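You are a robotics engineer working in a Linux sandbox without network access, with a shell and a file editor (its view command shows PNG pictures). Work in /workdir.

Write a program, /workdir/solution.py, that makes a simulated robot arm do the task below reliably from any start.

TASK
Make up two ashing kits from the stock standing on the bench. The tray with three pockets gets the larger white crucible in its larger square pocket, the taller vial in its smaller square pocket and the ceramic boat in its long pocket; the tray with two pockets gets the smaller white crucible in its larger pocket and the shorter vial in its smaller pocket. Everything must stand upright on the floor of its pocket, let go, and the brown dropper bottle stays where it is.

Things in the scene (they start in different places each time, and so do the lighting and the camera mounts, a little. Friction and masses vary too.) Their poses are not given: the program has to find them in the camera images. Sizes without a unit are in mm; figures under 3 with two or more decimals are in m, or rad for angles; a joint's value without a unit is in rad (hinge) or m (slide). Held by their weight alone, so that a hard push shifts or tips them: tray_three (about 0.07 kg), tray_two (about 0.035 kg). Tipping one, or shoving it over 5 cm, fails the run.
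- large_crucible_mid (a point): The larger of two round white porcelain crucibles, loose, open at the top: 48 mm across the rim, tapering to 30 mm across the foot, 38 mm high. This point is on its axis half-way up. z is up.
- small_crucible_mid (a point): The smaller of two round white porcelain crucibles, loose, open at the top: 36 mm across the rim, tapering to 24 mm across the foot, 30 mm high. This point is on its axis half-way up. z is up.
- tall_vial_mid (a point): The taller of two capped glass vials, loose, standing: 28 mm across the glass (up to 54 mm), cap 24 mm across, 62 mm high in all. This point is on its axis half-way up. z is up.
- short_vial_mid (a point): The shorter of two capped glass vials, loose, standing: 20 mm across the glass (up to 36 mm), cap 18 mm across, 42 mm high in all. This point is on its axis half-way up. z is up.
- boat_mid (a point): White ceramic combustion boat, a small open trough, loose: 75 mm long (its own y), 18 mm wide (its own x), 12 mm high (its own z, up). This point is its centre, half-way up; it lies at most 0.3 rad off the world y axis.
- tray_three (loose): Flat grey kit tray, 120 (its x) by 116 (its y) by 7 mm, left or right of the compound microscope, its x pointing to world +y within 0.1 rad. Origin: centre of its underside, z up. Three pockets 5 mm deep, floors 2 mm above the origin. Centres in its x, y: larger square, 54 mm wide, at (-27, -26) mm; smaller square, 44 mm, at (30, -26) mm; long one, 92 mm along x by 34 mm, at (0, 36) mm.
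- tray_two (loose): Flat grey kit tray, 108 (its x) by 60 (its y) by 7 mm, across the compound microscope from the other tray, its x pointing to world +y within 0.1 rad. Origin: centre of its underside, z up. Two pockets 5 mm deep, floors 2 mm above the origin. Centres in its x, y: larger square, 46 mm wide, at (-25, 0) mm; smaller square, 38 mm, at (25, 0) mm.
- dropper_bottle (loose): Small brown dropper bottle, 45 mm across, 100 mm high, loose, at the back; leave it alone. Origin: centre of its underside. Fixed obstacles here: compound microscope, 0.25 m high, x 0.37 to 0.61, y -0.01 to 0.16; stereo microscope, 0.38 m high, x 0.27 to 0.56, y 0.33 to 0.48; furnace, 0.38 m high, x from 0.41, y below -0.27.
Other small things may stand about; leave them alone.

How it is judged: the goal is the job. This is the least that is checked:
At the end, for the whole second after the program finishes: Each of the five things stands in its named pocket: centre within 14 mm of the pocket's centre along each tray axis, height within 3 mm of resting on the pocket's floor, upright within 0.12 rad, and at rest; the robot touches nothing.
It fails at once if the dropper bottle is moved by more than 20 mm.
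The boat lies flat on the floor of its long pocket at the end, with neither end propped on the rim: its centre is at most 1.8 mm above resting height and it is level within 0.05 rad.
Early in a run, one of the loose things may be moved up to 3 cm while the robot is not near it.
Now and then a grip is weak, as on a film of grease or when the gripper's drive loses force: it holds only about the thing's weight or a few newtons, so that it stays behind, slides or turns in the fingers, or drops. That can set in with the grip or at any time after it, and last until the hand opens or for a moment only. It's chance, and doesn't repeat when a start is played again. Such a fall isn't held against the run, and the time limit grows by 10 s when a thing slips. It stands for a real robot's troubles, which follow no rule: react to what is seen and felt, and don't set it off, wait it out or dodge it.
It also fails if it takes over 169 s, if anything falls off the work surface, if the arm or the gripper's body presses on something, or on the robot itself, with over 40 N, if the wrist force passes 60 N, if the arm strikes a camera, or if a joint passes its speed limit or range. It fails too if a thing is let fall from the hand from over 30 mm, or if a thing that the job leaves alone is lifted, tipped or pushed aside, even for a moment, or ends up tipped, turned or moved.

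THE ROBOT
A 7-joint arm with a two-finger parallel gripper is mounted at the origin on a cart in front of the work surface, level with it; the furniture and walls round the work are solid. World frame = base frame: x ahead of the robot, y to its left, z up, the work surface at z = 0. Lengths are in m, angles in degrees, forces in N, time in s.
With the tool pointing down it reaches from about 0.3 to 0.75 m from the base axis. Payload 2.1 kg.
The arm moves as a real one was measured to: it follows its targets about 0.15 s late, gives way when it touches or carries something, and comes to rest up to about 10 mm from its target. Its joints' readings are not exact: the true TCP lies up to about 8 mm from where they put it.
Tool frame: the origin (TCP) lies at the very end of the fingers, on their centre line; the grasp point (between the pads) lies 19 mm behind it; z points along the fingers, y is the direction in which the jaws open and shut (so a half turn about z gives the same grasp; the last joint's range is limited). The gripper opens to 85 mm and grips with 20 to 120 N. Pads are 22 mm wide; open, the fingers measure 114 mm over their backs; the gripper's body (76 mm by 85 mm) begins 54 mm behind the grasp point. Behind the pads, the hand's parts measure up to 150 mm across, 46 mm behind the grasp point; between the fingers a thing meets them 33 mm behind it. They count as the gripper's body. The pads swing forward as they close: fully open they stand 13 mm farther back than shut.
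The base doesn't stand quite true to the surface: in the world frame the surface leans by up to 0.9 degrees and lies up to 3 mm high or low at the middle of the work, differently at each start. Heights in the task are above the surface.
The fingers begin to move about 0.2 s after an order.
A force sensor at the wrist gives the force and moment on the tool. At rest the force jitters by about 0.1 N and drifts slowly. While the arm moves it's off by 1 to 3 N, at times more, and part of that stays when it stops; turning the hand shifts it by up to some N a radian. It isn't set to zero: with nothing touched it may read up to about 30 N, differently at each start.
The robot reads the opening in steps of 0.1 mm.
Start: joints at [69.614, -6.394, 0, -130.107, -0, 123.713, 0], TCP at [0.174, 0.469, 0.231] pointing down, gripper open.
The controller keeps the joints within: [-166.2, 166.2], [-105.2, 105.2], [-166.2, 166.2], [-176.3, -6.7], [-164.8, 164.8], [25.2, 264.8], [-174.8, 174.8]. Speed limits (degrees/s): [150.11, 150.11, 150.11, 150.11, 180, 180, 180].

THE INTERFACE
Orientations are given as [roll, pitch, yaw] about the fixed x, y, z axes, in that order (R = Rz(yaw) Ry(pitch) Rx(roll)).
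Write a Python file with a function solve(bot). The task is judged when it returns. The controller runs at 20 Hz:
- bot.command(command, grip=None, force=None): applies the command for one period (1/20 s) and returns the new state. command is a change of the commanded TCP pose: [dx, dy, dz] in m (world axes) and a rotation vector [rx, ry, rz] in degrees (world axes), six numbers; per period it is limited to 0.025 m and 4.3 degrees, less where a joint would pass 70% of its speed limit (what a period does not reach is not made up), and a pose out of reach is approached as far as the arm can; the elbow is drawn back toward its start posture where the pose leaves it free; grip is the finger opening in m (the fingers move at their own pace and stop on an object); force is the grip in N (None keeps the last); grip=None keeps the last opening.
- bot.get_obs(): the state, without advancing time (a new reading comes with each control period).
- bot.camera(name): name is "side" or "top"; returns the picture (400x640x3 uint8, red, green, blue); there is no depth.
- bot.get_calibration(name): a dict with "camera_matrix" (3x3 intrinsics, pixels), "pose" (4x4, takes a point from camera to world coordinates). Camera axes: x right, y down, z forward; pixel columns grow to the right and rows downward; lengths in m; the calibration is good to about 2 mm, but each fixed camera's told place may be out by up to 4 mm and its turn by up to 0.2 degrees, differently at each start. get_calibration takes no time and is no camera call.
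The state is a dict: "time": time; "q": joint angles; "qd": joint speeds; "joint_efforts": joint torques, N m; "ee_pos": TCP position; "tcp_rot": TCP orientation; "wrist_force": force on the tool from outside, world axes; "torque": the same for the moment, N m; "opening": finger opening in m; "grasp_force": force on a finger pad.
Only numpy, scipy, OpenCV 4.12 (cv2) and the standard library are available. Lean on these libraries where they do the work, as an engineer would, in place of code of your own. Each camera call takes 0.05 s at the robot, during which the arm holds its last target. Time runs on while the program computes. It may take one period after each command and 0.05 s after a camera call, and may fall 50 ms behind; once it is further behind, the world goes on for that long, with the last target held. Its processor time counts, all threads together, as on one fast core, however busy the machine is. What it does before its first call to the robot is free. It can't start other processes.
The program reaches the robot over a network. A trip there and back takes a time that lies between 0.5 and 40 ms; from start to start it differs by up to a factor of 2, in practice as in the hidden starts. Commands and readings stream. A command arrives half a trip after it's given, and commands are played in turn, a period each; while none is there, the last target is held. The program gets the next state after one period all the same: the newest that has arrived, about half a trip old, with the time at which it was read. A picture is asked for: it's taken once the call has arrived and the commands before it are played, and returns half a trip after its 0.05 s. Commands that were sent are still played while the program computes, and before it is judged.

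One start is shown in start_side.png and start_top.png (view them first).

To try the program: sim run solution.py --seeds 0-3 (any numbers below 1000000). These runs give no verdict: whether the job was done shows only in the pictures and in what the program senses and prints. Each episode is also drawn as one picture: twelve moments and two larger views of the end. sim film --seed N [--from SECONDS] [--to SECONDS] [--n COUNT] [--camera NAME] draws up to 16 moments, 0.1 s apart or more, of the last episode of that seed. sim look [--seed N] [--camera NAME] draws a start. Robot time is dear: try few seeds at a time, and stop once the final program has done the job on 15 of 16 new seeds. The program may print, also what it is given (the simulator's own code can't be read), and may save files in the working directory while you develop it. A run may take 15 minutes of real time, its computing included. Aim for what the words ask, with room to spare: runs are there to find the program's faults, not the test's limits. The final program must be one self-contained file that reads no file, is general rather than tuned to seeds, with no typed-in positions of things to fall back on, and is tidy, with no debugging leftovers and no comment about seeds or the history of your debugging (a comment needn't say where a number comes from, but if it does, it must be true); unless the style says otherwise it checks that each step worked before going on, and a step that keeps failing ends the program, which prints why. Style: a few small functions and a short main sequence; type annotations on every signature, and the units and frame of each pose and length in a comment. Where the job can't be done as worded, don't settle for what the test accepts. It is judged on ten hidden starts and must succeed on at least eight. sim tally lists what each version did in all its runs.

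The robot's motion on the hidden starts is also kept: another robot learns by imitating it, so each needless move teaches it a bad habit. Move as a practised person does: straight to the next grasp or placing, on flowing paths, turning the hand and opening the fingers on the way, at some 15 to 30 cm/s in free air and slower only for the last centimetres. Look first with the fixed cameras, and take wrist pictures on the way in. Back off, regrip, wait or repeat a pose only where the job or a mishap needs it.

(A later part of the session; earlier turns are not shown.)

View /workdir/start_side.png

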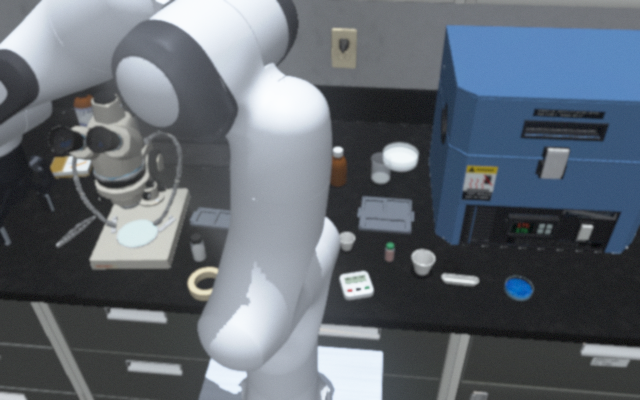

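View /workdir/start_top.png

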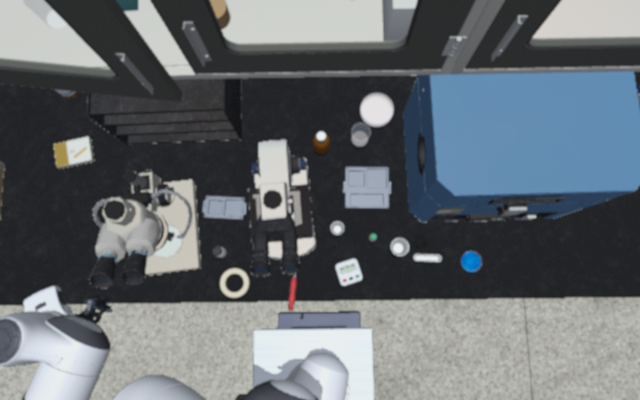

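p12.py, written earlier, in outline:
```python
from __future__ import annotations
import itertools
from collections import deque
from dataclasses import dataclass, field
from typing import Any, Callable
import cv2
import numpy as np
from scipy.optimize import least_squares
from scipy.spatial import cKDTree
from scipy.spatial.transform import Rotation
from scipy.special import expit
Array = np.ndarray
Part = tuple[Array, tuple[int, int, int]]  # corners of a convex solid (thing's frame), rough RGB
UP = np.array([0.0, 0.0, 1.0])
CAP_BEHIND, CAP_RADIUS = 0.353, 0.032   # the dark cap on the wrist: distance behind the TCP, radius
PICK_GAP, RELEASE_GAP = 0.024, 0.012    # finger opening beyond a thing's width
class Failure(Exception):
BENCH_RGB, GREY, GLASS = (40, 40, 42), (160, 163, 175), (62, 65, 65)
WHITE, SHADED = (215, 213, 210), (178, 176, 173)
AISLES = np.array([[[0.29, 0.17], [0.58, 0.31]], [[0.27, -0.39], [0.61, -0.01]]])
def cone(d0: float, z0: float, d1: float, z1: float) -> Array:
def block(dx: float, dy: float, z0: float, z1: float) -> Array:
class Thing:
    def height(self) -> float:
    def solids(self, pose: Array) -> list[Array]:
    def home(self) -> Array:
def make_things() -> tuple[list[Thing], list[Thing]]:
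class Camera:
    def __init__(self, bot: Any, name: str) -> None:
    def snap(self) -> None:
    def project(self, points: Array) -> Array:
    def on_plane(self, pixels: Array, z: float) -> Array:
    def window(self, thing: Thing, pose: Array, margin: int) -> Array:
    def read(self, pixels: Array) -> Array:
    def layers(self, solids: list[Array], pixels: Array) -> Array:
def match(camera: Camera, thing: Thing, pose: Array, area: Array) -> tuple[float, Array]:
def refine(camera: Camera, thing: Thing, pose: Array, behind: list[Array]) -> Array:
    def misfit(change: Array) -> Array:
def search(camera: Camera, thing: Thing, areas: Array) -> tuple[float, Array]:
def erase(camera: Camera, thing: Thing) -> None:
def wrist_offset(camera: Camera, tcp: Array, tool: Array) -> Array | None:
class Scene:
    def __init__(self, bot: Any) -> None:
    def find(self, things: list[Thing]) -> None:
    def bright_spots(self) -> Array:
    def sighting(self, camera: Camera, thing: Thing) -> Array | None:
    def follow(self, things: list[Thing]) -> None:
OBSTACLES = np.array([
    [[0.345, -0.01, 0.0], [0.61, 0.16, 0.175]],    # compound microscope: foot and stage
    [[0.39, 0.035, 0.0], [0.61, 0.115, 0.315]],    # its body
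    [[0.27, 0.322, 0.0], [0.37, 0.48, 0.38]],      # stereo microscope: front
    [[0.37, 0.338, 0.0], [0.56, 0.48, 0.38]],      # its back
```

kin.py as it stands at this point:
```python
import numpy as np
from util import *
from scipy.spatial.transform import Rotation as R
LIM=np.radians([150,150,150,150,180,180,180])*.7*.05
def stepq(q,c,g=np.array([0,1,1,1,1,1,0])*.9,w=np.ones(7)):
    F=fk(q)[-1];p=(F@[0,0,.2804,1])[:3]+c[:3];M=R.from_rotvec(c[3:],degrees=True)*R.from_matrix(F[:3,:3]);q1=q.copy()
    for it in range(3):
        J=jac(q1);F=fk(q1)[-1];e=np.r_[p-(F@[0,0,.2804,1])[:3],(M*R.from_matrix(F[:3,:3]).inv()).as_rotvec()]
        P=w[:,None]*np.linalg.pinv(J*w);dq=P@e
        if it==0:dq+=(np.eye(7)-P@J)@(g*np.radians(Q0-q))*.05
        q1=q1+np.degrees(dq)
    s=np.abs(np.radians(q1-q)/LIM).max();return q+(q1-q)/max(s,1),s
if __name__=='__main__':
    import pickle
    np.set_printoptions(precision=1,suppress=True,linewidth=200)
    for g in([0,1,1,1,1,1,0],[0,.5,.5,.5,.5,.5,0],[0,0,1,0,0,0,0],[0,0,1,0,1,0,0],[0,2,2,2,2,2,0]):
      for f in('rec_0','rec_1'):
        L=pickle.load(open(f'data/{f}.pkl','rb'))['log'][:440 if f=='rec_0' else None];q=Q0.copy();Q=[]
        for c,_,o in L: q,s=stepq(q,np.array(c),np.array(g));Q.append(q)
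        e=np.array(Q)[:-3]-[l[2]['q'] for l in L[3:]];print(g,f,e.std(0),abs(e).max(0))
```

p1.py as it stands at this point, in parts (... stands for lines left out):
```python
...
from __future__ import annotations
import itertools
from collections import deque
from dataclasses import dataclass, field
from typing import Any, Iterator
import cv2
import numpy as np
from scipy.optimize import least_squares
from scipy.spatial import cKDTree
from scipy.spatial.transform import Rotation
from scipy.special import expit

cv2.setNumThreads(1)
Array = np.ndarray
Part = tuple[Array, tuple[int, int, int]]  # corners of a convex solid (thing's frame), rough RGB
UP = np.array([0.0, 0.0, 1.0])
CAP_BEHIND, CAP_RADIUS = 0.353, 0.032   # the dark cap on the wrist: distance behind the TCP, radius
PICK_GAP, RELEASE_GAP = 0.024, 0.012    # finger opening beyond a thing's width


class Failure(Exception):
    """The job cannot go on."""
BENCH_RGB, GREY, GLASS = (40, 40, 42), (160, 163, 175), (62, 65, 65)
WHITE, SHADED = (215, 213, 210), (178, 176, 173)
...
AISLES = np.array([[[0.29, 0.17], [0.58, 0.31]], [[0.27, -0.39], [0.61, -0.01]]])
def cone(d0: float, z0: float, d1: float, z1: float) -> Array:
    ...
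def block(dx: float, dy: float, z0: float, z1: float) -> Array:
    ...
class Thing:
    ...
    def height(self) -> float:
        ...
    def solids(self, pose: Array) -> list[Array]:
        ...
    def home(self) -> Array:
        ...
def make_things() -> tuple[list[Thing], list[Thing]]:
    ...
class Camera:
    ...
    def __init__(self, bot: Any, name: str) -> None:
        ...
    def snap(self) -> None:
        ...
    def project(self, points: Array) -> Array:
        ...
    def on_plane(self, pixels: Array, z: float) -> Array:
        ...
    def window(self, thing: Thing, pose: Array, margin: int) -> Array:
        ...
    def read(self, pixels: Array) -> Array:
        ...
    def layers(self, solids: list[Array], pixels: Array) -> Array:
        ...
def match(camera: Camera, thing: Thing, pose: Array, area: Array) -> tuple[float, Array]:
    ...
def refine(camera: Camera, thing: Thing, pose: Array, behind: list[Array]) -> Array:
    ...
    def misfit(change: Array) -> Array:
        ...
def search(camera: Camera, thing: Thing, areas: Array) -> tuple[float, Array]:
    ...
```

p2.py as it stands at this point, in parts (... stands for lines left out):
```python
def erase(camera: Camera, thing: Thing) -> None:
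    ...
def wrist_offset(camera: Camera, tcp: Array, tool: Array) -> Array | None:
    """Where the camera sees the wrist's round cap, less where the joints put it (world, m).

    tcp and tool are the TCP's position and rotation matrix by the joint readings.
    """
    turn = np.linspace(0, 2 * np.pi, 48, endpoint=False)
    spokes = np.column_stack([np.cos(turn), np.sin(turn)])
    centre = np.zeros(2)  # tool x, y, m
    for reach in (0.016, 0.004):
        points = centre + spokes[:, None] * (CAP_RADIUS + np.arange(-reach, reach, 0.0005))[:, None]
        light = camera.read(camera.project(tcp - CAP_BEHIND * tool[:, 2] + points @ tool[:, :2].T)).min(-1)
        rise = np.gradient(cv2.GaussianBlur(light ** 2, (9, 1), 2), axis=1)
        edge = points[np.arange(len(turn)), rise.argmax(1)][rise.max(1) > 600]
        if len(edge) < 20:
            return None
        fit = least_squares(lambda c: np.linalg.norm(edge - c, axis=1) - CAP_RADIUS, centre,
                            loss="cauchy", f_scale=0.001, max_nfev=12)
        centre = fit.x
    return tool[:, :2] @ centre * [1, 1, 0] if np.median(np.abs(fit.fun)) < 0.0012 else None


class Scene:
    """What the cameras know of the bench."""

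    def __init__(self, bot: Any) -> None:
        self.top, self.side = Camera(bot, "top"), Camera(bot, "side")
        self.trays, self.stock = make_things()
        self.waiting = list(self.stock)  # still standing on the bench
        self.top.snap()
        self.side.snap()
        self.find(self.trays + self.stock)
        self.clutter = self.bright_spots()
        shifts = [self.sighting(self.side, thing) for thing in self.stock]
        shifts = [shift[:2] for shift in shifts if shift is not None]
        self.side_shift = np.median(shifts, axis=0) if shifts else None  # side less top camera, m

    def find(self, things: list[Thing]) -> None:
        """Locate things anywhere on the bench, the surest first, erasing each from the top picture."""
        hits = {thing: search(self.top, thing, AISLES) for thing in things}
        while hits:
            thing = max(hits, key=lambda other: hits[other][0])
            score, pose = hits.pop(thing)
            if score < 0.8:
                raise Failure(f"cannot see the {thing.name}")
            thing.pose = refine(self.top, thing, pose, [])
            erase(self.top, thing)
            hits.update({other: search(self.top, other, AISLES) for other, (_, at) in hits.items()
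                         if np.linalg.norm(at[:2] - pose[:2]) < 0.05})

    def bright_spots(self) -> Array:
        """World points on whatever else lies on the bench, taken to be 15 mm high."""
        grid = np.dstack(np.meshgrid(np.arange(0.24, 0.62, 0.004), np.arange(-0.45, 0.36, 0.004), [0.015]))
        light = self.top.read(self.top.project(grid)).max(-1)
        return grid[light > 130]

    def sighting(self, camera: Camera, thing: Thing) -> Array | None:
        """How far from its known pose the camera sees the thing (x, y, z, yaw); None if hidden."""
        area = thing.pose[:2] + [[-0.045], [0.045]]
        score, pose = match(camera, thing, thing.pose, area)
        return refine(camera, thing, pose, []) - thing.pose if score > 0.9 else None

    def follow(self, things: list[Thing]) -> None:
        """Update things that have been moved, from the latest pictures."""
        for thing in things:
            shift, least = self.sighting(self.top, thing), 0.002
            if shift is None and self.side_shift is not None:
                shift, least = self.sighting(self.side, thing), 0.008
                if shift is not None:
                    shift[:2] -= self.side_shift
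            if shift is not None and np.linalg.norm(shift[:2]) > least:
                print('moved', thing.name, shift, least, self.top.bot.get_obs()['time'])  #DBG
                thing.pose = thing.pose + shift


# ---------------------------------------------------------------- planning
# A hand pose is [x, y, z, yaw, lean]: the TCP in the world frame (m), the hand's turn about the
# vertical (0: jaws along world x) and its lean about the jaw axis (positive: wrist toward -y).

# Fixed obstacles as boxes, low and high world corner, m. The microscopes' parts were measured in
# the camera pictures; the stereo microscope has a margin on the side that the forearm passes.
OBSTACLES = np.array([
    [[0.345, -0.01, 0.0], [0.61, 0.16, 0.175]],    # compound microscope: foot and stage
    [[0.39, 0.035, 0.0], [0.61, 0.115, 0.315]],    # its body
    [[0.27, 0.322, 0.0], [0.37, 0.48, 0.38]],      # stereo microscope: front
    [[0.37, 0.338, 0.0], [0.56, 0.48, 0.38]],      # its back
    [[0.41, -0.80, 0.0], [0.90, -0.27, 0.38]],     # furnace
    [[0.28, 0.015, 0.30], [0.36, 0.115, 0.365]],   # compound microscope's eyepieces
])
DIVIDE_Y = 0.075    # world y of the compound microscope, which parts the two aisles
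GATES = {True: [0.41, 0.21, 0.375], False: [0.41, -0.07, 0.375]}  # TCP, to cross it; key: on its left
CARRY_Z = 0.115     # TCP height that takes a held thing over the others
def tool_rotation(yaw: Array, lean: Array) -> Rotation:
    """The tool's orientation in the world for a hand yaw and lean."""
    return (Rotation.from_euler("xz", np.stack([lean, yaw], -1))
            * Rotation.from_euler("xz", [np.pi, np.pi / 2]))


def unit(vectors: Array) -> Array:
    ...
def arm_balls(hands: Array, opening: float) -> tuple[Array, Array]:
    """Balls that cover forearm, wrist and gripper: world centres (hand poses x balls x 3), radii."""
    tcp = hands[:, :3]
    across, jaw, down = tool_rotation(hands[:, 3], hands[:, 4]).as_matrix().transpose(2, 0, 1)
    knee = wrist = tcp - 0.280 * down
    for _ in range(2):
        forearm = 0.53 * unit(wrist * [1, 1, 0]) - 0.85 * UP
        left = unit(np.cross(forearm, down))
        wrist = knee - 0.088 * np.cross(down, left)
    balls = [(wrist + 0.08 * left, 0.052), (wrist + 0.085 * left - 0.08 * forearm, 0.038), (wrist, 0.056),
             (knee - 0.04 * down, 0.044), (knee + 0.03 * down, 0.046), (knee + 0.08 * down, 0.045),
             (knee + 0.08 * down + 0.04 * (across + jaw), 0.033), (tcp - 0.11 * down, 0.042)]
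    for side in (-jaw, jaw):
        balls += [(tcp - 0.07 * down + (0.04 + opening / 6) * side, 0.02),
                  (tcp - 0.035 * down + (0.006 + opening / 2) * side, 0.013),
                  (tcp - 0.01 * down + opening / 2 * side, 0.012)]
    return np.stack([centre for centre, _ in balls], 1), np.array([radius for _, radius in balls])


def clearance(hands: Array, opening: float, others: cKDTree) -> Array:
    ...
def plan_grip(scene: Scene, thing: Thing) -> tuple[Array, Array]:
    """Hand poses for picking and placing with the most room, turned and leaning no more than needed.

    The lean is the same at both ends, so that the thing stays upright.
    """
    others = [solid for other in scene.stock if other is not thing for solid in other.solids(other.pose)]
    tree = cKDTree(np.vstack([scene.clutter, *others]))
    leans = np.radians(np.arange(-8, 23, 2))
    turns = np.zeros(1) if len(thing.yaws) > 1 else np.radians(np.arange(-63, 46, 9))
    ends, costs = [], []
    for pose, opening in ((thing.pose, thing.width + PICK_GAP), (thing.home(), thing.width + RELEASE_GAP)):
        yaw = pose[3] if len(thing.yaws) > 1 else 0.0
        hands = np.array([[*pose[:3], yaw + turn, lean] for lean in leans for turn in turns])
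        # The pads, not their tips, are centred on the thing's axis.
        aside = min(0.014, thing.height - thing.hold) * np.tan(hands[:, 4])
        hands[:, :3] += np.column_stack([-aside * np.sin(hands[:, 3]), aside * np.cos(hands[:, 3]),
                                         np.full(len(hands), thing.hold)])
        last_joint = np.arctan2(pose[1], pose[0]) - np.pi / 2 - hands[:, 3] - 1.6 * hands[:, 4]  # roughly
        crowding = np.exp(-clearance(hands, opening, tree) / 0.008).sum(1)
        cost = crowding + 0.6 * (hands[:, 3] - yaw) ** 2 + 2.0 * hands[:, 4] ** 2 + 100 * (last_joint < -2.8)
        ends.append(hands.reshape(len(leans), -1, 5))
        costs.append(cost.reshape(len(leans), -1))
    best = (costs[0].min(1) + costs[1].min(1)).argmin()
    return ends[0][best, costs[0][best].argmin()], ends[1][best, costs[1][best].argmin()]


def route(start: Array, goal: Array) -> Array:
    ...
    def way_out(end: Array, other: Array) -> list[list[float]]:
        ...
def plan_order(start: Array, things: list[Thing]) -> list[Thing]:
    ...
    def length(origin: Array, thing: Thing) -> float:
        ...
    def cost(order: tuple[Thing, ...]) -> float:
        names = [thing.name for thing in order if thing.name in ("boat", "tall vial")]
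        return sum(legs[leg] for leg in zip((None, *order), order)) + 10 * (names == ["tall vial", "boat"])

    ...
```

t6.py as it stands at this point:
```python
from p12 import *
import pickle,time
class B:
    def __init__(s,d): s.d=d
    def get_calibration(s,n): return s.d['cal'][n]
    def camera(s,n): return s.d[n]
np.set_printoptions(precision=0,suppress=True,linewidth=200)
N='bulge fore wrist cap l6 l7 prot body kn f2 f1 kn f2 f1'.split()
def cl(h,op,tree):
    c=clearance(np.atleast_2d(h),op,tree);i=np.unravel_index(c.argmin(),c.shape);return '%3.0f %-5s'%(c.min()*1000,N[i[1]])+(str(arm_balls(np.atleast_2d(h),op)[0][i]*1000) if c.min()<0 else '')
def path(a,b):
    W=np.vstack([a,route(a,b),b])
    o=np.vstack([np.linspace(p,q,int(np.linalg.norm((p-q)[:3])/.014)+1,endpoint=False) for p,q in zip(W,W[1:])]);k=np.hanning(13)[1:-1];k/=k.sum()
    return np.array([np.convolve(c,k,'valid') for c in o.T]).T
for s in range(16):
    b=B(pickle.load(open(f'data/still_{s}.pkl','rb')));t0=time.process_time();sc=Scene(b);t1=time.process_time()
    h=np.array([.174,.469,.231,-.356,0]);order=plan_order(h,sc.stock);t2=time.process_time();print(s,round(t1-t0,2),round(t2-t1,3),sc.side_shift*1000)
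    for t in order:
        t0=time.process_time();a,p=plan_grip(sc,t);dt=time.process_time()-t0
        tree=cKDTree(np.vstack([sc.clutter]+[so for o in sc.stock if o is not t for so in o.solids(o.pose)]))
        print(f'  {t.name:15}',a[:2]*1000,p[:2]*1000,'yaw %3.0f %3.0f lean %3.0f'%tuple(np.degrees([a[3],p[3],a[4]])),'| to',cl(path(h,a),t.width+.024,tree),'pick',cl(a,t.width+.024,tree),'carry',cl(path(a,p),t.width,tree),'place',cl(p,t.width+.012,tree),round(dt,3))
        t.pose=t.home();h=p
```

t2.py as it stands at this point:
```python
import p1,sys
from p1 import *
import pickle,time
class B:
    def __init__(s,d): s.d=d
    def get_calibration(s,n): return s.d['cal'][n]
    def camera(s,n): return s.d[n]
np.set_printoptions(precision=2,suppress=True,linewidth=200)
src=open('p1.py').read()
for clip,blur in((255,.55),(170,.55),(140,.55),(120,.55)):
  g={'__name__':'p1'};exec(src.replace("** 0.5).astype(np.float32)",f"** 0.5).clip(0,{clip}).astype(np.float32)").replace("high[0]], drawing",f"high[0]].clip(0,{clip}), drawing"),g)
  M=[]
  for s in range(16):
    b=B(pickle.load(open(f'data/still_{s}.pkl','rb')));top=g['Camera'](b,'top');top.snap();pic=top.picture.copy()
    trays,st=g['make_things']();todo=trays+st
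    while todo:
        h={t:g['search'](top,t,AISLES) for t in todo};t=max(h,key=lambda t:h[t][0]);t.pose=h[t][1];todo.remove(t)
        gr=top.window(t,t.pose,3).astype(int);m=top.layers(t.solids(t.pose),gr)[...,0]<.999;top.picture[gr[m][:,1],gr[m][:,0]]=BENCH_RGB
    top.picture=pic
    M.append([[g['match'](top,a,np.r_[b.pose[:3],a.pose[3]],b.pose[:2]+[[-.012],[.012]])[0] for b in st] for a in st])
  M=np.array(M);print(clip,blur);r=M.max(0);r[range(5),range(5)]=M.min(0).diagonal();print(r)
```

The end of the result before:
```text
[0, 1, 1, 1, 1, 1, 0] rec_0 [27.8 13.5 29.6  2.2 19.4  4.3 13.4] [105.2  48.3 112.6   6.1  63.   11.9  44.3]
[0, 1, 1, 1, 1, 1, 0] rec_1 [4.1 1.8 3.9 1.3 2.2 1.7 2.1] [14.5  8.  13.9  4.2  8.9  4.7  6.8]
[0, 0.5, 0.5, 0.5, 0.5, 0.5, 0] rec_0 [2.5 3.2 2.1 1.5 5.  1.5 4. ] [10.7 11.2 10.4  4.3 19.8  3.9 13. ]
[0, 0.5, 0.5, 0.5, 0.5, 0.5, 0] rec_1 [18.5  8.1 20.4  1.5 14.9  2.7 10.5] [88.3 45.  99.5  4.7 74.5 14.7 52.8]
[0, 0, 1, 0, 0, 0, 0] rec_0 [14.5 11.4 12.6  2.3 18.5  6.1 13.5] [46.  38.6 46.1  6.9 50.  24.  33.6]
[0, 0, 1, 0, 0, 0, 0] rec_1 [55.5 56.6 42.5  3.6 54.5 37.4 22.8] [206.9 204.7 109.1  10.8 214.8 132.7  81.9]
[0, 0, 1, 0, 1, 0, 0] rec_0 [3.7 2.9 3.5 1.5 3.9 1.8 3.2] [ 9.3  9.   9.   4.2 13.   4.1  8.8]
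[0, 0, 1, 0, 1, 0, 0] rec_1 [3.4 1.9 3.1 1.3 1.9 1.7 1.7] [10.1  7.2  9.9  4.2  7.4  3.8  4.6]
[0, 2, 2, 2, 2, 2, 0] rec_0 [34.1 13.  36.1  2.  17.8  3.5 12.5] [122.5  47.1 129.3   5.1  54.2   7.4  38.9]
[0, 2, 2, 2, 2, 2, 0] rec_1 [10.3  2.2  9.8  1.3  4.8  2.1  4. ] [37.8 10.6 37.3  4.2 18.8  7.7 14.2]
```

```bash
cd /workdir; cat > fitg.py <<'E'
from kin import *
import pickle
from multiprocessing import Pool
np.set_printoptions(precision=1,suppress=True,linewidth=200)
def f(g):
    o=[]
    for f in('rec_0','rec_1'):
        L=pickle.load(open(f'data/{f}.pkl','rb'))['log'][:440 if f=='rec_0' else None];q=Q0.copy();Q=[]
        for c,_,_ in L: q,s=stepq(q,np.array(c),np.array(g));Q.append(q)
        e=np.array(Q)[:-3]-[l[2]['q'] for l in L[3:]];o.append(e[:,[0,2,4]].std())
    return g,np.array(o)
for r in Pool(4).map(f,[[0,b,a,b,c,b,0] for a in(.75,1) for c in(.75,1) for b in(0,.25,.5)]):print(*r)
E
OMP_NUM_THREADS=1 python3 fitg.py
python3 - <<'E'
s=open('p1.py').read()
s=s.replace('''UP = np.array''','''import os; FLIP=int(os.environ.get('FLIP',0))
UP = np.array''')
open('p1.py','w').write(s)
s=open('p2.py').read()
s=s.replace("[np.pi, np.pi / 2]))","[np.pi, np.pi / 2 - FLIP*np.pi]))").replace("100 * (last_joint < -2.8)","100 * (last_joint+FLIP*np.pi < -2.8)")
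open('p2.py','w').write(s)
E
cat > t8.py <<'E'
from p12 import *
import p12,pickle,sys
from kin import stepq,fk,Q0
from multiprocessing import Pool
class B:
    def __init__(s,d): s.d=d
    def get_calibration(s,n): return s.d['cal'][n]
    def camera(s,n): return s.d[n]
np.set_printoptions(precision=0,suppress=True,linewidth=220)
N='bulge fore wrist cap l6 l7 prot body kn f2 f1 kn f2 f1'.split();ON='stage body sterF sterB furn eye'.split()
def path(a,b):
    r=route(a,b);W=np.vstack([a,a+[0,0,.03,0,0],r,b]);v=[.12,*[.28]*len(r),.08]
    o=np.vstack([np.linspace(p,q,int(max(np.linalg.norm((p-q)[:3])/s,abs(p-q)[3:].max()/1.2)/.05)+1,endpoint=False) for p,q,s in zip(W,W[1:],v)]);o=np.vstack([[a]*10,o,[b]*20]);k=np.hanning(12)[1:-1];k/=k.sum()
    return np.array([np.convolve(c,k,'valid') for c in o.T]).T
def run(q,H,op):
    S=[];C=[];Q=[]
    for h in H:
        F=fk(q)[-1];c=np.r_[h[:3]-(F@[0,0,.2804,1])[:3],(tool_rotation(h[3],h[4])*Rotation.from_matrix(F[:3,:3]).inv()).as_rotvec(degrees=True)]
        q,s=stepq(q,c,np.array([0,0,1,0,1,0,0]));S.append(s);F=fk(q);c,r=arm_balls(h[None],op);c=c[0];Q.append(q)
        c[0]=(F[4]@[0,.08,0,1])[:3];c[1]=(F[4]@[0,.085,-.08,1])[:3];c[2]=F[4][:3,3];C.append(c)
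    C=np.array(C)[...,None,:];b=np.maximum(OBSTACLES[:,0]-C,C-OBSTACLES[:,1]);g=(np.linalg.norm(b.clip(0),axis=-1)+b.max(-1).clip(None,0)-r[:,None])
    e=g[...,-1].min();g=g[...,:-1];i=np.unravel_index(g.argmin(),g.shape);Q=np.array(Q)
    return q,'%3.0f %-5s %-5s@%2d%% eye%4.0f sp %.1f q3 %3.0f q7 %3.0f q4 %3.0f'%(g.min()*1000,N[i[1]],ON[i[2]],i[0]*99/len(H),min(e*1000,99),max(S),abs(Q[:,2]).max(),abs(Q[:,6]).max(),-Q[:,3].min()),g.min(),max(S),abs(Q[:,2]).max()
def one(s):
    sc=Scene(B(pickle.load(open(f'data/still_{s}.pkl','rb'))));h=np.array([.174,.469,.231,-.356+FLIP*np.pi,0]);q=Q0.copy();out=[]
    for t in plan_order(h,sc.stock):
        a,p=plan_grip(sc,t);q,t1,*m1=run(q,path(h,a),t.width+.024);q,t2,*m2=run(q,path(a,p),t.width)
        out.append((f'{s:2} {t.name[:7]:7} {a[:2]*1000} {p[:2]*1000} '+'%3.0f %3.0f %3.0f'%tuple(np.degrees([a[3],p[3],a[4]]))+f' | {t1} | {t2}',m1,m2));t.pose=t.home();h=p
    return out
R=sum(Pool(4).map(one,range(16)),[])
for t,a,b in R:
    if min(a[0],b[0])<.002 or max(a[1],b[1])>.8 or max(a[2],b[2])>65:print(t)
E
cat p1.py p2.py > p12.py; for f in 0 1; do echo FLIP $f; FLIP=$f OMP_NUM_THREADS=1 python3 t8.py; done
```

```text
[0, 0, 0.75, 0, 0.75, 0, 0] [ 5. 19.]
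[0, 0.25, 0.75, 0.25, 0.75, 0.25, 0] [3.5 2.8]
[0, 0.5, 0.75, 0.5, 0.75, 0.5, 0] [2.4 1.8]
[0, 0, 0.75, 0, 1, 0, 0] [4.7 3.6]
[0, 0.25, 0.75, 0.25, 1, 0.25, 0] [3.8 2.5]
[0, 0.5, 0.75, 0.5, 1, 0.5, 0] [3. 2.]
[0, 0, 1, 0, 0.75, 0, 0] [4.4 3. ]
[0, 0.25, 1, 0.25, 0.75, 0.25, 0] [3.1 2.6]
[0, 0.5, 1, 0.5, 0.75, 0.5, 0] [2.4 2.7]
[0, 0, 1, 0, 1, 0, 0] [4.2 3.1]
[0, 0.25, 1, 0.25, 1, 0.25, 0] [3.2 3. ]
[0, 0.5, 1, 0.5, 1, 0.5, 0] [3.  3.2]
FLIP 0
 0 short v [ 348. -306.] [507. 290.] -45   9  20 |  23 prot  furn @62% eye  16 sp 0.8 q3 121 q7  98 q4 154 |   8 bulge sterB@86% eye  32 sp 0.8 q3 120 q7 105 q4 154
 0 boat    [357. 262.] [ 506. -157.]   6  -6   8 |  -3 bulge sterF@79% eye  21 sp 0.5 q3  13 q7 103 q4 151 |  -1 bulge sterF@ 0% eye  20 sp 0.4 q3  20 q7 119 q4 151
 1 large c [419. -67.] [510. 231.]   9  45  14 |   4 bulge body @81% eye   1 sp 0.4 q3   5 q7 134 q4 146 |  -3 wrist body @82% eye   1 sp 0.4 q3  14 q7 134 q4 146
 1 tall vi [ 372. -236.] [506. 291.] -63   9  22 |  -3 wrist body @ 6% eye  19 sp 0.5 q3  30 q7 126 q4 160 |  14 cap   body @89% eye  29 sp 0.5 q3  16 q7 122 q4 159
 2 short v [ 375. -237.] [503. 287.] -63   9  20 |  11 prot  furn @70% eye  15 sp 0.6 q3 123 q7  85 q4 159 |  11 bulge sterB@86% eye  32 sp 1.9 q3 123 q7 105 q4 159
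 2 large c [366. 250.] [ 558. -188.] -18   0   2 |   5 bulge sterF@32% eye  22 sp 0.9 q3  13 q7 103 q4 150 |  12 bulge sterF@11% eye  21 sp 0.4 q3  23 q7 116 q4 150
 2 small c [428. -65.] [496. 235.]   9  45  14 |   3 bulge body @80% eye   5 sp 0.4 q3   6 q7 134 q4 145 |   0 wrist body @82% eye   5 sp 0.4 q3  14 q7 133 q4 145
 3 boat    [ 366. -240.] [442. 244.] -16   1  -2 |  -0 kn    furn @49% eye  37 sp 0.5 q3   4 q7 112 q4 153 |  -1 bulge sterF@66% eye  32 sp 0.4 q3  23 q7 103 q4 150
 3 tall vi [358. 248.] [503. 280.] -45   9  18 | -32 bulge sterF@83% eye   2 sp 0.7 q3  12 q7  83 q4 164 | -32 bulge sterF@ 0% eye   4 sp 2.2 q3  12 q7 103 q4 163
 6 boat    [422. -80.] [ 502. -159.] -12  -1  10 |  -6 bulge body @88% eye -17 sp 0.4 q3  52 q7 123 q4 150 |  -6 bulge body @ 0% eye -17 sp 0.5 q3  10 q7 124 q4 150
 6 short v [ 379. -235.] [512. 282.] -63   9  20 |  -0 l6    furn @32% eye  84 sp 0.6 q3   8 q7 119 q4 159 |   7 prot  furn @ 0% eye  32 sp 0.5 q3  16 q7 118 q4 158
 7 small c [430. -73.] [504. 218.]  18   0  -4 |   2 bulge body @64% eye -65 sp 0.6 q3   3 q7 111 q4 151 |   2 bulge body @ 9% eye -65 sp 0.4 q3  19 q7 111 q4 151
 9 short v [368. 256.] [ 546. -133.] -18   0   6 |  -2 bulge sterF@26% eye  18 sp 0.5 q3   5 q7  61 q4 152 |   9 bulge sterF@ 0% eye  18 sp 0.4 q3  23 q7 117 q4 152
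 9 boat    [ 409. -166.] [470. 259.]  15   3  10 |  -2 l6    furn @31% eye  61 sp 0.6 q3  14 q7 141 q4 143 |   4 bulge sterF@89% eye  21 sp 0.4 q3  21 q7 141 q4 143
10 small c [432. -77.] [496. 219.]  27   0  -4 |   2 bulge body @64% eye -62 sp 0.5 q3   2 q7 121 q4 151 |   1 bulge body @ 9% eye -61 sp 0.4 q3  20 q7 121 q4 151
11 short v [ 360. -242.] [475. 287.] -54   9  20 |  18 prot  furn @70% eye  16 sp 0.5 q3 120 q7  93 q4 157 |   8 bulge sterB@86% eye  29 sp 1.2 q3 120 q7 107 q4 157
11 small c [413. -72.] [473. 235.]   9 -27  12 |   0 bulge body @80% eye  -9 sp 0.4 q3   5 q7 133 q4 148 |   0 bulge body @ 0% eye  -9 sp 0.4 q3  20 q7 132 q4 148
12 boat    [ 361. -239.] [453. 249.]  -3  -4   2 |   6 kn    furn @69% eye  17 sp 0.6 q3  55 q7 135 q4 149 |   2 bulge sterF@98% eye  27 sp 0.4 q3  21 q7 132 q4 150
12 short v [363. 255.] [ 533. -122.] -18   0   6 |  -1 bulge sterF@22% eye  18 sp 0.4 q3   6 q7  59 q4 152 |  12 bulge sterF@ 0% eye  17 sp 0.4 q3  23 q7 116 q4 152
12 large c [432. -66.] [512. 217.]  18  -9  -4 |   1 bulge body @65% eye -70 sp 0.5 q3   7 q7 114 q4 151 |   1 bulge body @ 8% eye -70 sp 0.4 q3  20 q7 110 q4 151
13 small c [365. 252.] [512. 225.] -18   0   2 |   5 bulge sterF@37% eye  22 sp 0.8 q3  16 q7  97 q4 150 |   8 bulge sterF@25% eye  24 sp 0.4 q3   5 q7  70 q4 150
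14 boat    [431. -68.] [459. 255.] -12   4  14 |   2 bulge body @81% eye  -3 sp 0.4 q3   7 q7 122 q4 148 |   2 bulge body @ 0% eye  -4 sp 0.4 q3  16 q7 121 q4 148
15 short v [361. 253.] [495. 275.] -45   9  16 |  -3 bulge sterF@78% eye   1 sp 0.5 q3  26 q7  74 q4 162 |  13 bulge sterF@40% eye   9 sp 0.7 q3  26 q7  97 q4 161
FLIP 1
 0 boat    [357. 261.] [ 505. -157.]   6  -6   4 |   1 bulge sterF@36% eye  27 sp 0.3 q3  20 q7 114 q4 150 |   7 bulge sterF@ 9% eye  28 sp 0.4 q3  19 q7 113 q4 150
 1 large c [419. -71.] [512. 228.]   0 -18  -2 |   1 bulge body @67% eye -64 sp 0.5 q3   2 q7  86 q4 152 |   1 bulge body @ 8% eye -64 sp 0.4 q3  19 q7 137 q4 152
 2 small c [428. -64.] [503. 234.]   9 -63  18 |  21 bulge body @81% eye  24 sp 0.4 q3   8 q7  71 q4 143 | -10 wrist body @80% eye -23 sp 0.6 q3  29 q7 187 q4 145
 3 boat    [ 366. -240.] [442. 244.] -16   1  -2 |  -0 kn    furn @49% eye  36 sp 0.5 q3   5 q7  88 q4 153 |  -1 bulge sterF@66% eye  32 sp 0.4 q3  23 q7 126 q4 150
 3 tall vi [358. 248.] [504. 280.] -45   0  16 |  -4 bulge sterF@21% eye   2 sp 0.5 q3  21 q7 155 q4 163 |   6 bulge sterF@39% eye   6 sp 0.8 q3  22 q7 150 q4 162
 6 boat    [422. -80.] [ 502. -159.] -12  -1  10 |  -5 bulge body @88% eye -17 sp 0.4 q3  24 q7  76 q4 150 |  -5 bulge body @ 0% eye -17 sp 0.5 q3   5 q7  73 q4 150
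 7 small c [430. -73.] [504. 218.]  18  -9  -4 |   2 bulge body @64% eye -65 sp 0.6 q3   2 q7  73 q4 151 |   2 bulge body @ 9% eye -65 sp 0.4 q3  20 q7 131 q4 151
 9 short v [368. 256.] [ 546. -133.] -18   0   6 |  -7 bulge sterF@26% eye  18 sp 0.5 q3   5 q7 135 q4 152 |   8 bulge sterF@ 0% eye  18 sp 0.4 q3  23 q7 134 q4 152
 9 boat    [ 409. -166.] [470. 259.]  15   3   6 |   2 prot  furn @39% eye  44 sp 0.5 q3  14 q7 114 q4 145 |  -1 bulge sterF@98% eye  30 sp 0.4 q3  22 q7 110 q4 145
 9 tall vi [ 343. -309.] [531. 297.] -36  -9  22 |  -2 bulge sterF@ 8% eye  19 sp 0.5 q3  39 q7 118 q4 152 |   7 prot  stage@90% eye  29 sp 0.4 q3  21 q7 110 q4 151
10 small c [432. -77.] [496. 219.]  27   0  -4 |   2 bulge body @64% eye -62 sp 0.5 q3   2 q7  83 q4 151 |   1 bulge body @ 9% eye -61 sp 0.4 q3  20 q7 123 q4 151
12 short v [363. 255.] [ 533. -122.] -18   0   6 |  -1 bulge sterF@22% eye  18 sp 0.4 q3   7 q7 135 q4 152 |  12 bulge sterF@ 0% eye  17 sp 0.4 q3  23 q7 135 q4 152
12 large c [432. -66.] [512. 217.]  18  -9  -4 |   1 bulge body @65% eye -70 sp 0.4 q3   6 q7  78 q4 151 |   0 bulge body @ 8% eye -70 sp 0.4 q3  20 q7 130 q4 151
14 boat    [431. -68.] [459. 255.] -12   4  12 |  -8 bulge body @81% eye -13 sp 0.4 q3   7 q7  84 q4 149 | -11 prot  stage@89% eye -13 sp 0.4 q3  16 q7 102 q4 149
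14 short v [344. 249.] [ 540. -129.] -18   0   4 | -11 prot  stage@ 0% eye  11 sp 0.7 q3  14 q7 138 q4 155 |  23 bulge body @84% eye  18 sp 0.4 q3  22 q7 138 q4 155
```

```bash
cd /workdir; cat > explore3.py <<'E'
import numpy as np
from scipy.spatial.transform import Rotation as R
def rot(yaw,pitch): return R.from_euler('y',-pitch,degrees=True)*R.from_euler('xz',[180,yaw],degrees=True)
def solve(bot):
    np.set_printoptions(precision=1,suppress=True,linewidth=200)
    o=bot.get_obs(); S=dict(s=np.r_[o['ee_pos'],o['tcp_rot'][2],0],o=o)
    def step(s):
        a=S['s'];S['o']=bot.command([*(s[:3]-a[:3]),*(rot(*s[3:])*rot(*a[3:]).inv()).as_rotvec(degrees=True)],grip=0.0);S['s']=s
    def go(p,v=.25,rest=0):
        p=np.array(p,float);a=S['s'];n=int(max(np.linalg.norm(p[:3]-a[:3])/v,.5,abs(p[3:]-a[3:]).max()/40)*24)
        for i in range(1,n+1+rest):
            s=min(i/n,1);step(a+(p-a)*s*s*(3-2*s))
    def probe(p,d,n):
        go(p,rest=6);f=np.array(S['o']['wrist_force'])
        for i in range(n):
            step(S['s']+[*d,0,0]);df=S['o']['wrist_force']-f
            if np.linalg.norm(df)>3.5:break
        print(p,'->',np.array(S['o']['ee_pos'])*1000,df,i,np.array(S['o']['joint_efforts']));go(p)
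    go([.2,.27,.45,30,0]);go([.31,.1,.43,0,0])
    probe([.31,.035,.40,0,0],[0,0,-.002],40)
    go([.36,-.2,.40,0,15])
    for y,z in((-.285,.33),(-.285,.10),(-.32,.10),(-.37,.10),(-.37,.25)): probe([.385,y,z,0,25],[.002,0,0],42)
E
sim run explore3.py --seeds 3
```

```text
seed 3: ran (23.66 s)
  peaks (forces smoothed over 0.04 s; joint_speed as a share of its limit): {'wrist_N': 11.99, 'joint_speed': 0.55}
  printed:
    [0.31, 0.035, 0.4, 0, 0] -> [306.7  33.  326.2] [ 0.2 -0.3  0.3] 39 [-1.1 -6.4  1.9 23.7  1.8  3.3 -0.4]
    [0.385, -0.285, 0.33, 0, 25] -> [ 436.6 -278.8  328.4] [-10.3   1.5   1.9] 31 [ -0.9 -16.6   4.4  25.6   1.9   4.1  -0.5]
    [0.385, -0.285, 0.1, 0, 25] -> [ 438.4 -278.9  101.9] [-5.3  1.3  0.4] 31 [ -0.5 -26.7   1.   20.8  -0.7   2.8   0.2]
    [0.385, -0.32, 0.1, 0, 25] -> [ 431.2 -315.8  102.3] [-5.5  2.5  4.6] 27 [ -0.5 -28.6   1.3  20.9  -1.2   2.1   0.4]
    [0.385, -0.37, 0.1, 0, 25] -> [ 433.1 -364.5  102.5] [-8.6  1.1  3.8] 27 [ -1.7 -32.1   0.3  20.5  -1.1   2.5   0.4]
    [0.385, -0.37, 0.25, 0, 25] -> [ 425.4 -364.   250.8] [-6.6  0.5  1.6] 24 [  0.4 -25.9   0.2  24.5  -0.3   3.2   0.3]
seed 3 drawn, picture: /workdir/pics/film_23_3.png
1 run
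```

```bash
cd /workdir; python3 - <<'E'
s=open('p2.py').read()
s=s.replace("    [[0.41, -0.80, 0.0], [0.90, -0.27, 0.38]],     # furnace\n","    [[0.425, -0.80, 0.0], [0.90, -0.27, 0.38]],    # furnace\n    [[0.41, -0.80, 0.0], [0.90, -0.40, 0.38]],     # its door\n")
s=s.replace("np.arange(-63, 46, 9)","np.arange(-36, 37, 9)").replace("0.6 * (hands[:, 3] - yaw) ** 2","1.2 * (hands[:, 3] - yaw) ** 2")
open('p2.py','w').write(s)
E
sed -i 's/np.array(\[0,0,1,0,1,0,0\])/np.array([0,.5,.75,.5,.75,.5,0])/; s/furn eye/furn door eye/' t8.py
cat p1.py p2.py > p12.py; for f in 0 1; do echo FLIP $f; FLIP=$f OMP_NUM_THREADS=1 python3 t8.py; done
```

```text
FLIP 0
 0 short v [ 346. -305.] [507. 290.] -27   9  20 |  24 prot  furn @62% eye  16 sp 1.1 q3 121 q7 112 q4 149 |   7 bulge sterB@87% eye  32 sp 0.7 q3 119 q7 106 q4 149
 0 boat    [357. 262.] [ 506. -157.]   6  -6   8 |  -4 bulge sterF@80% eye  21 sp 0.5 q3   9 q7 105 q4 151 |  -4 bulge sterF@ 0% eye  20 sp 0.4 q3  22 q7 120 q4 151
 1 large c [419. -67.] [510. 231.]   0  36  12 |  -5 bulge body @81% eye -13 sp 0.5 q3   4 q7 126 q4 149 |  -5 bulge body @ 0% eye -13 sp 0.4 q3  14 q7 126 q4 149
 1 tall vi [ 371. -234.] [506. 291.] -36   9  22 |  -2 wrist body @ 6% eye  19 sp 0.5 q3  29 q7 135 q4 151 |  11 prot  furn @ 0% eye  28 sp 0.5 q3  15 q7 134 q4 150
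 2 short v [ 374. -234.] [502. 288.] -36  18  22 |   8 prot  furn @70% eye  16 sp 0.7 q3 120 q7 102 q4 151 |   8 prot  furn @ 0% eye  32 sp 0.9 q3 120 q7 116 q4 151
 2 large c [366. 250.] [ 558. -188.]  -9   0   2 |   6 bulge sterF@33% eye  23 sp 0.9 q3   8 q7 115 q4 150 |  11 bulge sterF@10% eye  21 sp 0.4 q3  23 q7 117 q4 150
 2 small c [428. -65.] [497. 235.]   9  36  14 |   3 bulge body @81% eye   5 sp 0.4 q3   6 q7 133 q4 145 |  -4 wrist body @82% eye   5 sp 0.4 q3  15 q7 133 q4 145
 3 boat    [ 367. -239.] [442. 245.] -16   1   2 |   1 kn    furn @49% eye  49 sp 0.5 q3   5 q7 113 q4 152 |   4 kn    furn @ 0% eye  19 sp 0.4 q3  24 q7 113 q4 150
 3 tall vi [357. 248.] [504. 280.] -36   0  16 | -15 bulge sterF@81% eye   3 sp 0.4 q3  13 q7  74 q4 161 | -15 bulge sterF@ 0% eye   4 sp 0.7 q3  14 q7  90 q4 161
 6 boat    [422. -80.] [ 502. -159.] -12  -1  10 |  -6 bulge body @88% eye -17 sp 0.4 q3  52 q7 125 q4 150 |  -6 bulge body @ 0% eye -17 sp 0.5 q3  16 q7 126 q4 150
 6 short v [ 378. -232.] [511. 283.] -36  18  22 | -12 l6    furn @31% eye  99 sp 0.5 q3   7 q7 133 q4 152 |   4 prot  furn @ 0% eye  32 sp 0.5 q3  17 q7 133 q4 150
 7 small c [430. -73.] [504. 218.]  18   0  -4 |   2 bulge body @64% eye -65 sp 0.6 q3   4 q7 111 q4 151 |   2 bulge body @ 9% eye -65 sp 0.4 q3  20 q7 111 q4 151
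 9 short v [368. 256.] [ 546. -133.]  -9   0   6 |   2 bulge sterF@28% eye  19 sp 0.5 q3   7 q7  63 q4 151 |   5 bulge sterF@ 0% eye  18 sp 0.4 q3  23 q7 118 q4 151
 9 small c [435. -67.] [ 550. -186.]   9   0  -6 |   1 prot  stage@82% eye -72 sp 0.5 q3   4 q7 116 q4 150 |   1 prot  stage@ 0% eye -72 sp 0.4 q3   6 q7 102 q4 150
10 small c [432. -77.] [496. 219.]  27   0  -4 |   2 bulge body @64% eye -62 sp 0.5 q3   3 q7 121 q4 151 |   2 bulge body @ 9% eye -61 sp 0.4 q3  22 q7 121 q4 151
11 short v [ 359. -241.] [475. 287.] -36   9  20 |  19 prot  furn @70% eye  16 sp 0.6 q3 120 q7 105 q4 151 |   7 bulge sterB@87% eye  30 sp 0.9 q3 119 q7 108 q4 151
11 small c [413. -72.] [473. 235.]   9 -27  12 |   0 bulge body @81% eye  -9 sp 0.4 q3   6 q7 132 q4 148 |   0 bulge body @ 0% eye  -9 sp 0.4 q3  21 q7 132 q4 148
12 large c [432. -66.] [512. 217.]  18  -9  -4 |   1 bulge body @65% eye -70 sp 0.5 q3   6 q7 114 q4 151 |   1 bulge body @ 9% eye -70 sp 0.4 q3  22 q7 110 q4 151
13 short v [ 363. -241.] [510. 279.] -36   9  18 |   1 l6    furn @32% eye  97 sp 0.5 q3   7 q7 129 q4 153 |  11 prot  furn @ 0% eye  32 sp 0.4 q3  19 q7 129 q4 150
14 boat    [431. -68.] [459. 255.] -12   4  14 |   2 bulge body @81% eye  -3 sp 0.4 q3   6 q7 122 q4 148 |   2 bulge body @ 0% eye  -4 sp 0.4 q3  16 q7 122 q4 148
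15 short v [360. 253.] [495. 274.] -27   9  14 | -12 bulge sterF@80% eye   4 sp 0.6 q3  16 q7  73 q4 158 | -10 bulge sterF@ 0% eye   7 sp 0.6 q3  16 q7  95 q4 158
FLIP 1
 0 boat    [357. 261.] [ 505. -157.]   6  -6   4 |   1 bulge sterF@36% eye  27 sp 0.3 q3  18 q7 114 q4 150 |   7 bulge sterF@10% eye  28 sp 0.4 q3  20 q7 113 q4 150
 1 large c [419. -71.] [512. 228.]   0  -9  -2 |   1 bulge body @67% eye -64 sp 0.5 q3   4 q7  86 q4 152 |   1 bulge body @ 8% eye -64 sp 0.4 q3  19 q7 129 q4 152
 2 small c [428. -65.] [501. 235.]   9 -36  14 |   3 bulge body @81% eye   5 sp 0.4 q3   7 q7  73 q4 145 |  -6 wrist body @76% eye  -7 sp 0.4 q3  23 q7 139 q4 145
 3 boat    [ 367. -239.] [442. 245.] -16   1   2 |   1 kn    furn @49% eye  47 sp 0.5 q3   6 q7  79 q4 153 |   4 kn    furn @ 0% eye  19 sp 0.4 q3  24 q7 120 q4 150
 3 tall vi [357. 248.] [504. 280.] -36   0  16 | -15 bulge sterF@81% eye   3 sp 0.4 q3  13 q7 138 q4 161 | -15 bulge sterF@ 0% eye   4 sp 0.7 q3  14 q7 135 q4 161
 4 short v [427. -67.] [495. 277.]   9   0  16 |  14 bulge body @81% eye  16 sp 0.4 q3   5 q7  78 q4 144 |  -1 prot  stage@89% eye  16 sp 0.4 q3  18 q7  98 q4 144
 6 boat    [422. -80.] [ 502. -159.] -12  -1  10 |  -6 bulge body @88% eye -17 sp 0.4 q3  24 q7  76 q4 150 |  -5 bulge body @ 0% eye -17 sp 0.5 q3   6 q7  73 q4 150
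 6 short v [ 377. -234.] [513. 281.] -36  -9  16 |   1 kn    furn @52% eye  86 sp 0.5 q3   7 q7  87 q4 153 |   4 kn    furn @ 0% eye  32 sp 0.5 q3  22 q7 115 q4 150
 7 small c [430. -73.] [504. 218.]  18   0  -4 |   2 bulge body @64% eye -65 sp 0.6 q3   5 q7  73 q4 151 |   2 bulge body @ 9% eye -65 sp 0.4 q3  20 q7 123 q4 151
 9 boat    [ 409. -166.] [470. 259.]  15   3   8 |   5 prot  furn @34% eye  50 sp 0.5 q3   5 q7  80 q4 144 |   2 bulge sterF@98% eye  25 sp 0.4 q3  21 q7 107 q4 144
 9 tall vi [ 342. -309.] [531. 297.] -18  -9  22 |   2 bulge sterF@ 6% eye  19 sp 0.5 q3  36 q7 110 q4 146 |   7 prot  stage@90% eye  28 sp 0.4 q3  21 q7 103 q4 145
10 small c [432. -77.] [496. 219.]  27   0  -4 |   2 bulge body @64% eye -62 sp 0.5 q3   3 q7  81 q4 151 |   2 bulge body @ 9% eye -61 sp 0.4 q3  22 q7 124 q4 151
11 short v [ 358. -242.] [474. 286.] -27  18  16 |  14 kn    furn @70% eye  18 sp 0.4 q3  33 q7  79 q4 149 |   0 prot  stage@90% eye  32 sp 0.4 q3  17 q7  96 q4 148
11 boat    [351. 244.] [ 486. -155.]  12  -5   0 |   0 prot  stage@ 0% eye  19 sp 0.5 q3  14 q7 115 q4 151 |  20 bulge sterF@13% eye  21 sp 0.4 q3  19 q7 115 q4 151
11 small c [414. -75.] [472. 233.]  -9  -9   2 |  -6 bulge body @97% eye -53 sp 0.5 q3   5 q7  84 q4 153 |  -6 bulge body @ 2% eye -53 sp 0.4 q3  19 q7 126 q4 153
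12 large c [432. -66.] [512. 217.]  18  -9  -4 |   1 bulge body @65% eye -70 sp 0.4 q3   6 q7  78 q4 151 |   1 bulge body @ 9% eye -70 sp 0.4 q3  21 q7 131 q4 151
14 boat    [431. -68.] [459. 255.] -12   4  12 |  -8 bulge body @81% eye -13 sp 0.4 q3   6 q7  81 q4 149 | -11 prot  stage@89% eye -13 sp 0.4 q3  16 q7 102 q4 149
14 short v [344. 249.] [ 540. -129.]  -9   0   4 | -11 prot  stage@ 0% eye  11 sp 0.5 q3  14 q7 128 q4 154 |  22 bulge body @85% eye  18 sp 0.4 q3  22 q7 128 q4 154
```

```bash
cd /workdir; python3 - <<'E'
s=open('p1.py').read().replace("import os; FLIP=int(os.environ.get('FLIP',0))\n","");open('p1.py','w').write(s)
s=open('p2.py').read().replace(" - FLIP*np.pi","").replace("+FLIP*np.pi","")
s=s.replace('''    for _ in range(2):
        forearm = 0.53 * unit(wrist * [1, 1, 0]) - 0.85 * UP
''','''    for _ in range(4):  # the elbow is taken to stay in the upright plane through the wrist
        out = np.linalg.norm(wrist[:, :2], axis=1, keepdims=True)
        rise = wrist[:, 2:] - 0.333
        span = np.hypot(out, rise)
        dip = np.arccos((0.393 ** 2 + span ** 2 - 0.327 ** 2) / (2 * 0.393 * span)) + 0.21 - np.arctan2(rise, out)
        forearm = np.cos(dip) * wrist * [1, 1, 0] / out - np.sin(dip) * UP
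''')
s=s.replace('''        return sum(legs[leg] for leg in zip((None, *order), order)) + 10 * (names == ["tall vial", "boat"])''','''        return (sum(legs[leg] for leg in zip((None, *order), order))
                + 100 * (names == ["tall vial", "boat"]) + 10 * legs[None, order[0]])''')
open('p2.py','w').write(s)
E
sed -i 's/+FLIP\*np.pi//' t8.py
cat p1.py p2.py > p12.py;OMP_NUM_THREADS=1 python3 t8.py; sim film --seed 1 --from 0.5 --to 6 --n 12 --camera top
```

```text
 0 boat    [357. 261.] [ 505. -157.]   6  -6   2 |  -7 bulge sterF@83% eye  32 sp 0.5 q3  22 q7  71 q4 163 |  -5 bulge sterF@ 0% eye  32 sp 0.4 q3  25 q7 111 q4 149
 1 large c [419. -71.] [512. 228.]  -9   0  -2 |  -1 bulge body @67% eye -64 sp 0.5 q3   6 q7 117 q4 152 |  -1 bulge body @ 7% eye -64 sp 0.4 q3  18 q7  91 q4 152
 2 large c [366. 250.] [ 558. -188.] -18   0   2 |   2 bulge sterF@83% eye  23 sp 0.5 q3  19 q7  45 q4 164 |   4 bulge sterF@ 0% eye  21 sp 0.5 q3  28 q7 118 q4 150
 2 small c [428. -65.] [500. 235.]   9 -27  14 |   3 bulge body @81% eye   5 sp 0.4 q3   6 q7 133 q4 145 |  -6 wrist body @77% eye  -4 sp 0.4 q3  21 q7 133 q4 145
 3 boat    [ 367. -240.] [442. 245.] -16   1   0 |   2 kn    furn @49% eye  41 sp 0.5 q3   6 q7 110 q4 153 |   4 bulge sterF@67% eye  24 sp 0.4 q3  24 q7 108 q4 150
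 3 tall vi [353. 248.] [503. 280.]  27   9  16 |   1 bulge sterF@23% eye  -0 sp 1.0 q3   8 q7 120 q4 150 |   8 bulge sterB@77% eye   0 sp 0.4 q3   8 q7 120 q4 150
 6 boat    [422. -80.] [ 502. -159.] -12  -1  12 |   4 bulge body @98% eye  -7 sp 0.4 q3  55 q7 129 q4 150 |   0 cap   furn @54% eye  -7 sp 0.5 q3  18 q7 128 q4 150
 6 small c [ 331. -325.] [511. 227.]   9   0   0 |   0 cap   furn @ 0% eye  45 sp 0.5 q3  10 q7 146 q4 157 |  12 wrist body @84% eye  26 sp 0.4 q3  29 q7 145 q4 153
 6 short v [ 378. -232.] [511. 283.] -36  18  22 | -12 l6    furn @31% eye  99 sp 0.5 q3   7 q7 133 q4 152 |   4 prot  furn @ 0% eye  32 sp 0.5 q3  17 q7 133 q4 150
 7 small c [429. -73.] [504. 218.]  -9   0  -4 |  -6 bulge body @66% eye -66 sp 0.5 q3   4 q7 111 q4 150 |  -6 bulge body @ 9% eye -66 sp 0.4 q3  18 q7  89 q4 150
 8 boat    [350. 249.] [ 495. -153.]   4   3   4 |   0 bulge sterF@83% eye  14 sp 0.5 q3  24 q7  75 q4 164 |   3 bulge sterF@ 0% eye  16 sp 0.4 q3  27 q7 124 q4 153
 9 short v [368. 255.] [ 546. -133.] -27   0   4 |   0 bulge sterF@83% eye  21 sp 0.5 q3  18 q7  39 q4 165 |   3 bulge sterF@ 0% eye  21 sp 0.4 q3  28 q7 116 q4 151
 9 small c [435. -67.] [ 550. -185.]   9   0  -4 |  -5 bulge body @65% eye -68 sp 0.5 q3   6 q7 114 q4 150 |  -5 bulge body @15% eye -68 sp 0.5 q3   5 q7 105 q4 150
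10 small c [432. -77.] [496. 219.]   0   0  -4 |  -5 bulge body @64% eye -62 sp 0.5 q3   1 q7 100 q4 150 |  -5 bulge body @ 9% eye -62 sp 0.4 q3  19 q7  96 q4 150
11 boat    [350. 244.] [ 486. -154.]  12  -5   4 |  -1 bulge sterF@83% eye  10 sp 0.5 q3  26 q7  85 q4 164 |   3 bulge sterF@ 0% eye  13 sp 0.4 q3  25 q7 116 q4 153
11 short v [ 359. -241.] [474. 287.] -36  18  22 | -11 l6    furn @30% eye  89 sp 0.5 q3   9 q7 135 q4 152 |  14 cap   body @86% eye  32 sp 0.4 q3  18 q7 135 q4 150
11 small c [413. -72.] [473. 235.]   9  -9  12 |   0 bulge body @81% eye  -9 sp 0.4 q3   5 q7 133 q4 148 |  -3 wrist body @78% eye  -9 sp 0.4 q3  19 q7 132 q4 148
12 short v [363. 255.] [ 533. -123.] -18   0   4 |   0 bulge sterF@83% eye  20 sp 0.5 q3  20 q7  49 q4 165 |   3 bulge sterF@ 0% eye  21 sp 0.4 q3  27 q7 116 q4 151
12 large c [432. -66.] [513. 217.]   0   0  -4 |  -4 bulge body @65% eye -69 sp 0.4 q3   5 q7 111 q4 150 |  -4 bulge body @ 8% eye -69 sp 0.4 q3  19 q7  96 q4 150
13 small c [365. 252.] [512. 225.] -18   0   2 |   1 bulge sterF@83% eye  24 sp 0.5 q3  19 q7  45 q4 164 |   3 bulge sterF@ 0% eye  25 sp 0.5 q3   9 q7  72 q4 150
13 short v [ 363. -241.] [510. 279.] -36   9  18 |   0 l6    furn @32% eye  96 sp 0.5 q3   6 q7 129 q4 153 |  11 prot  furn @ 0% eye  32 sp 0.4 q3  19 q7 129 q4 150
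15 short v [361. 254.] [493. 275.] -36  27  20 | -21 bulge sterF@78% eye   6 sp 2.1 q3  59 q7 105 q4 173 | -21 bulge sterF@10% eye  -3 sp 4.2 q3  34 q7 124 q4 161
picture: /workdir/pics/part_1_1.png
```

View /workdir/pics/part_1_1.png

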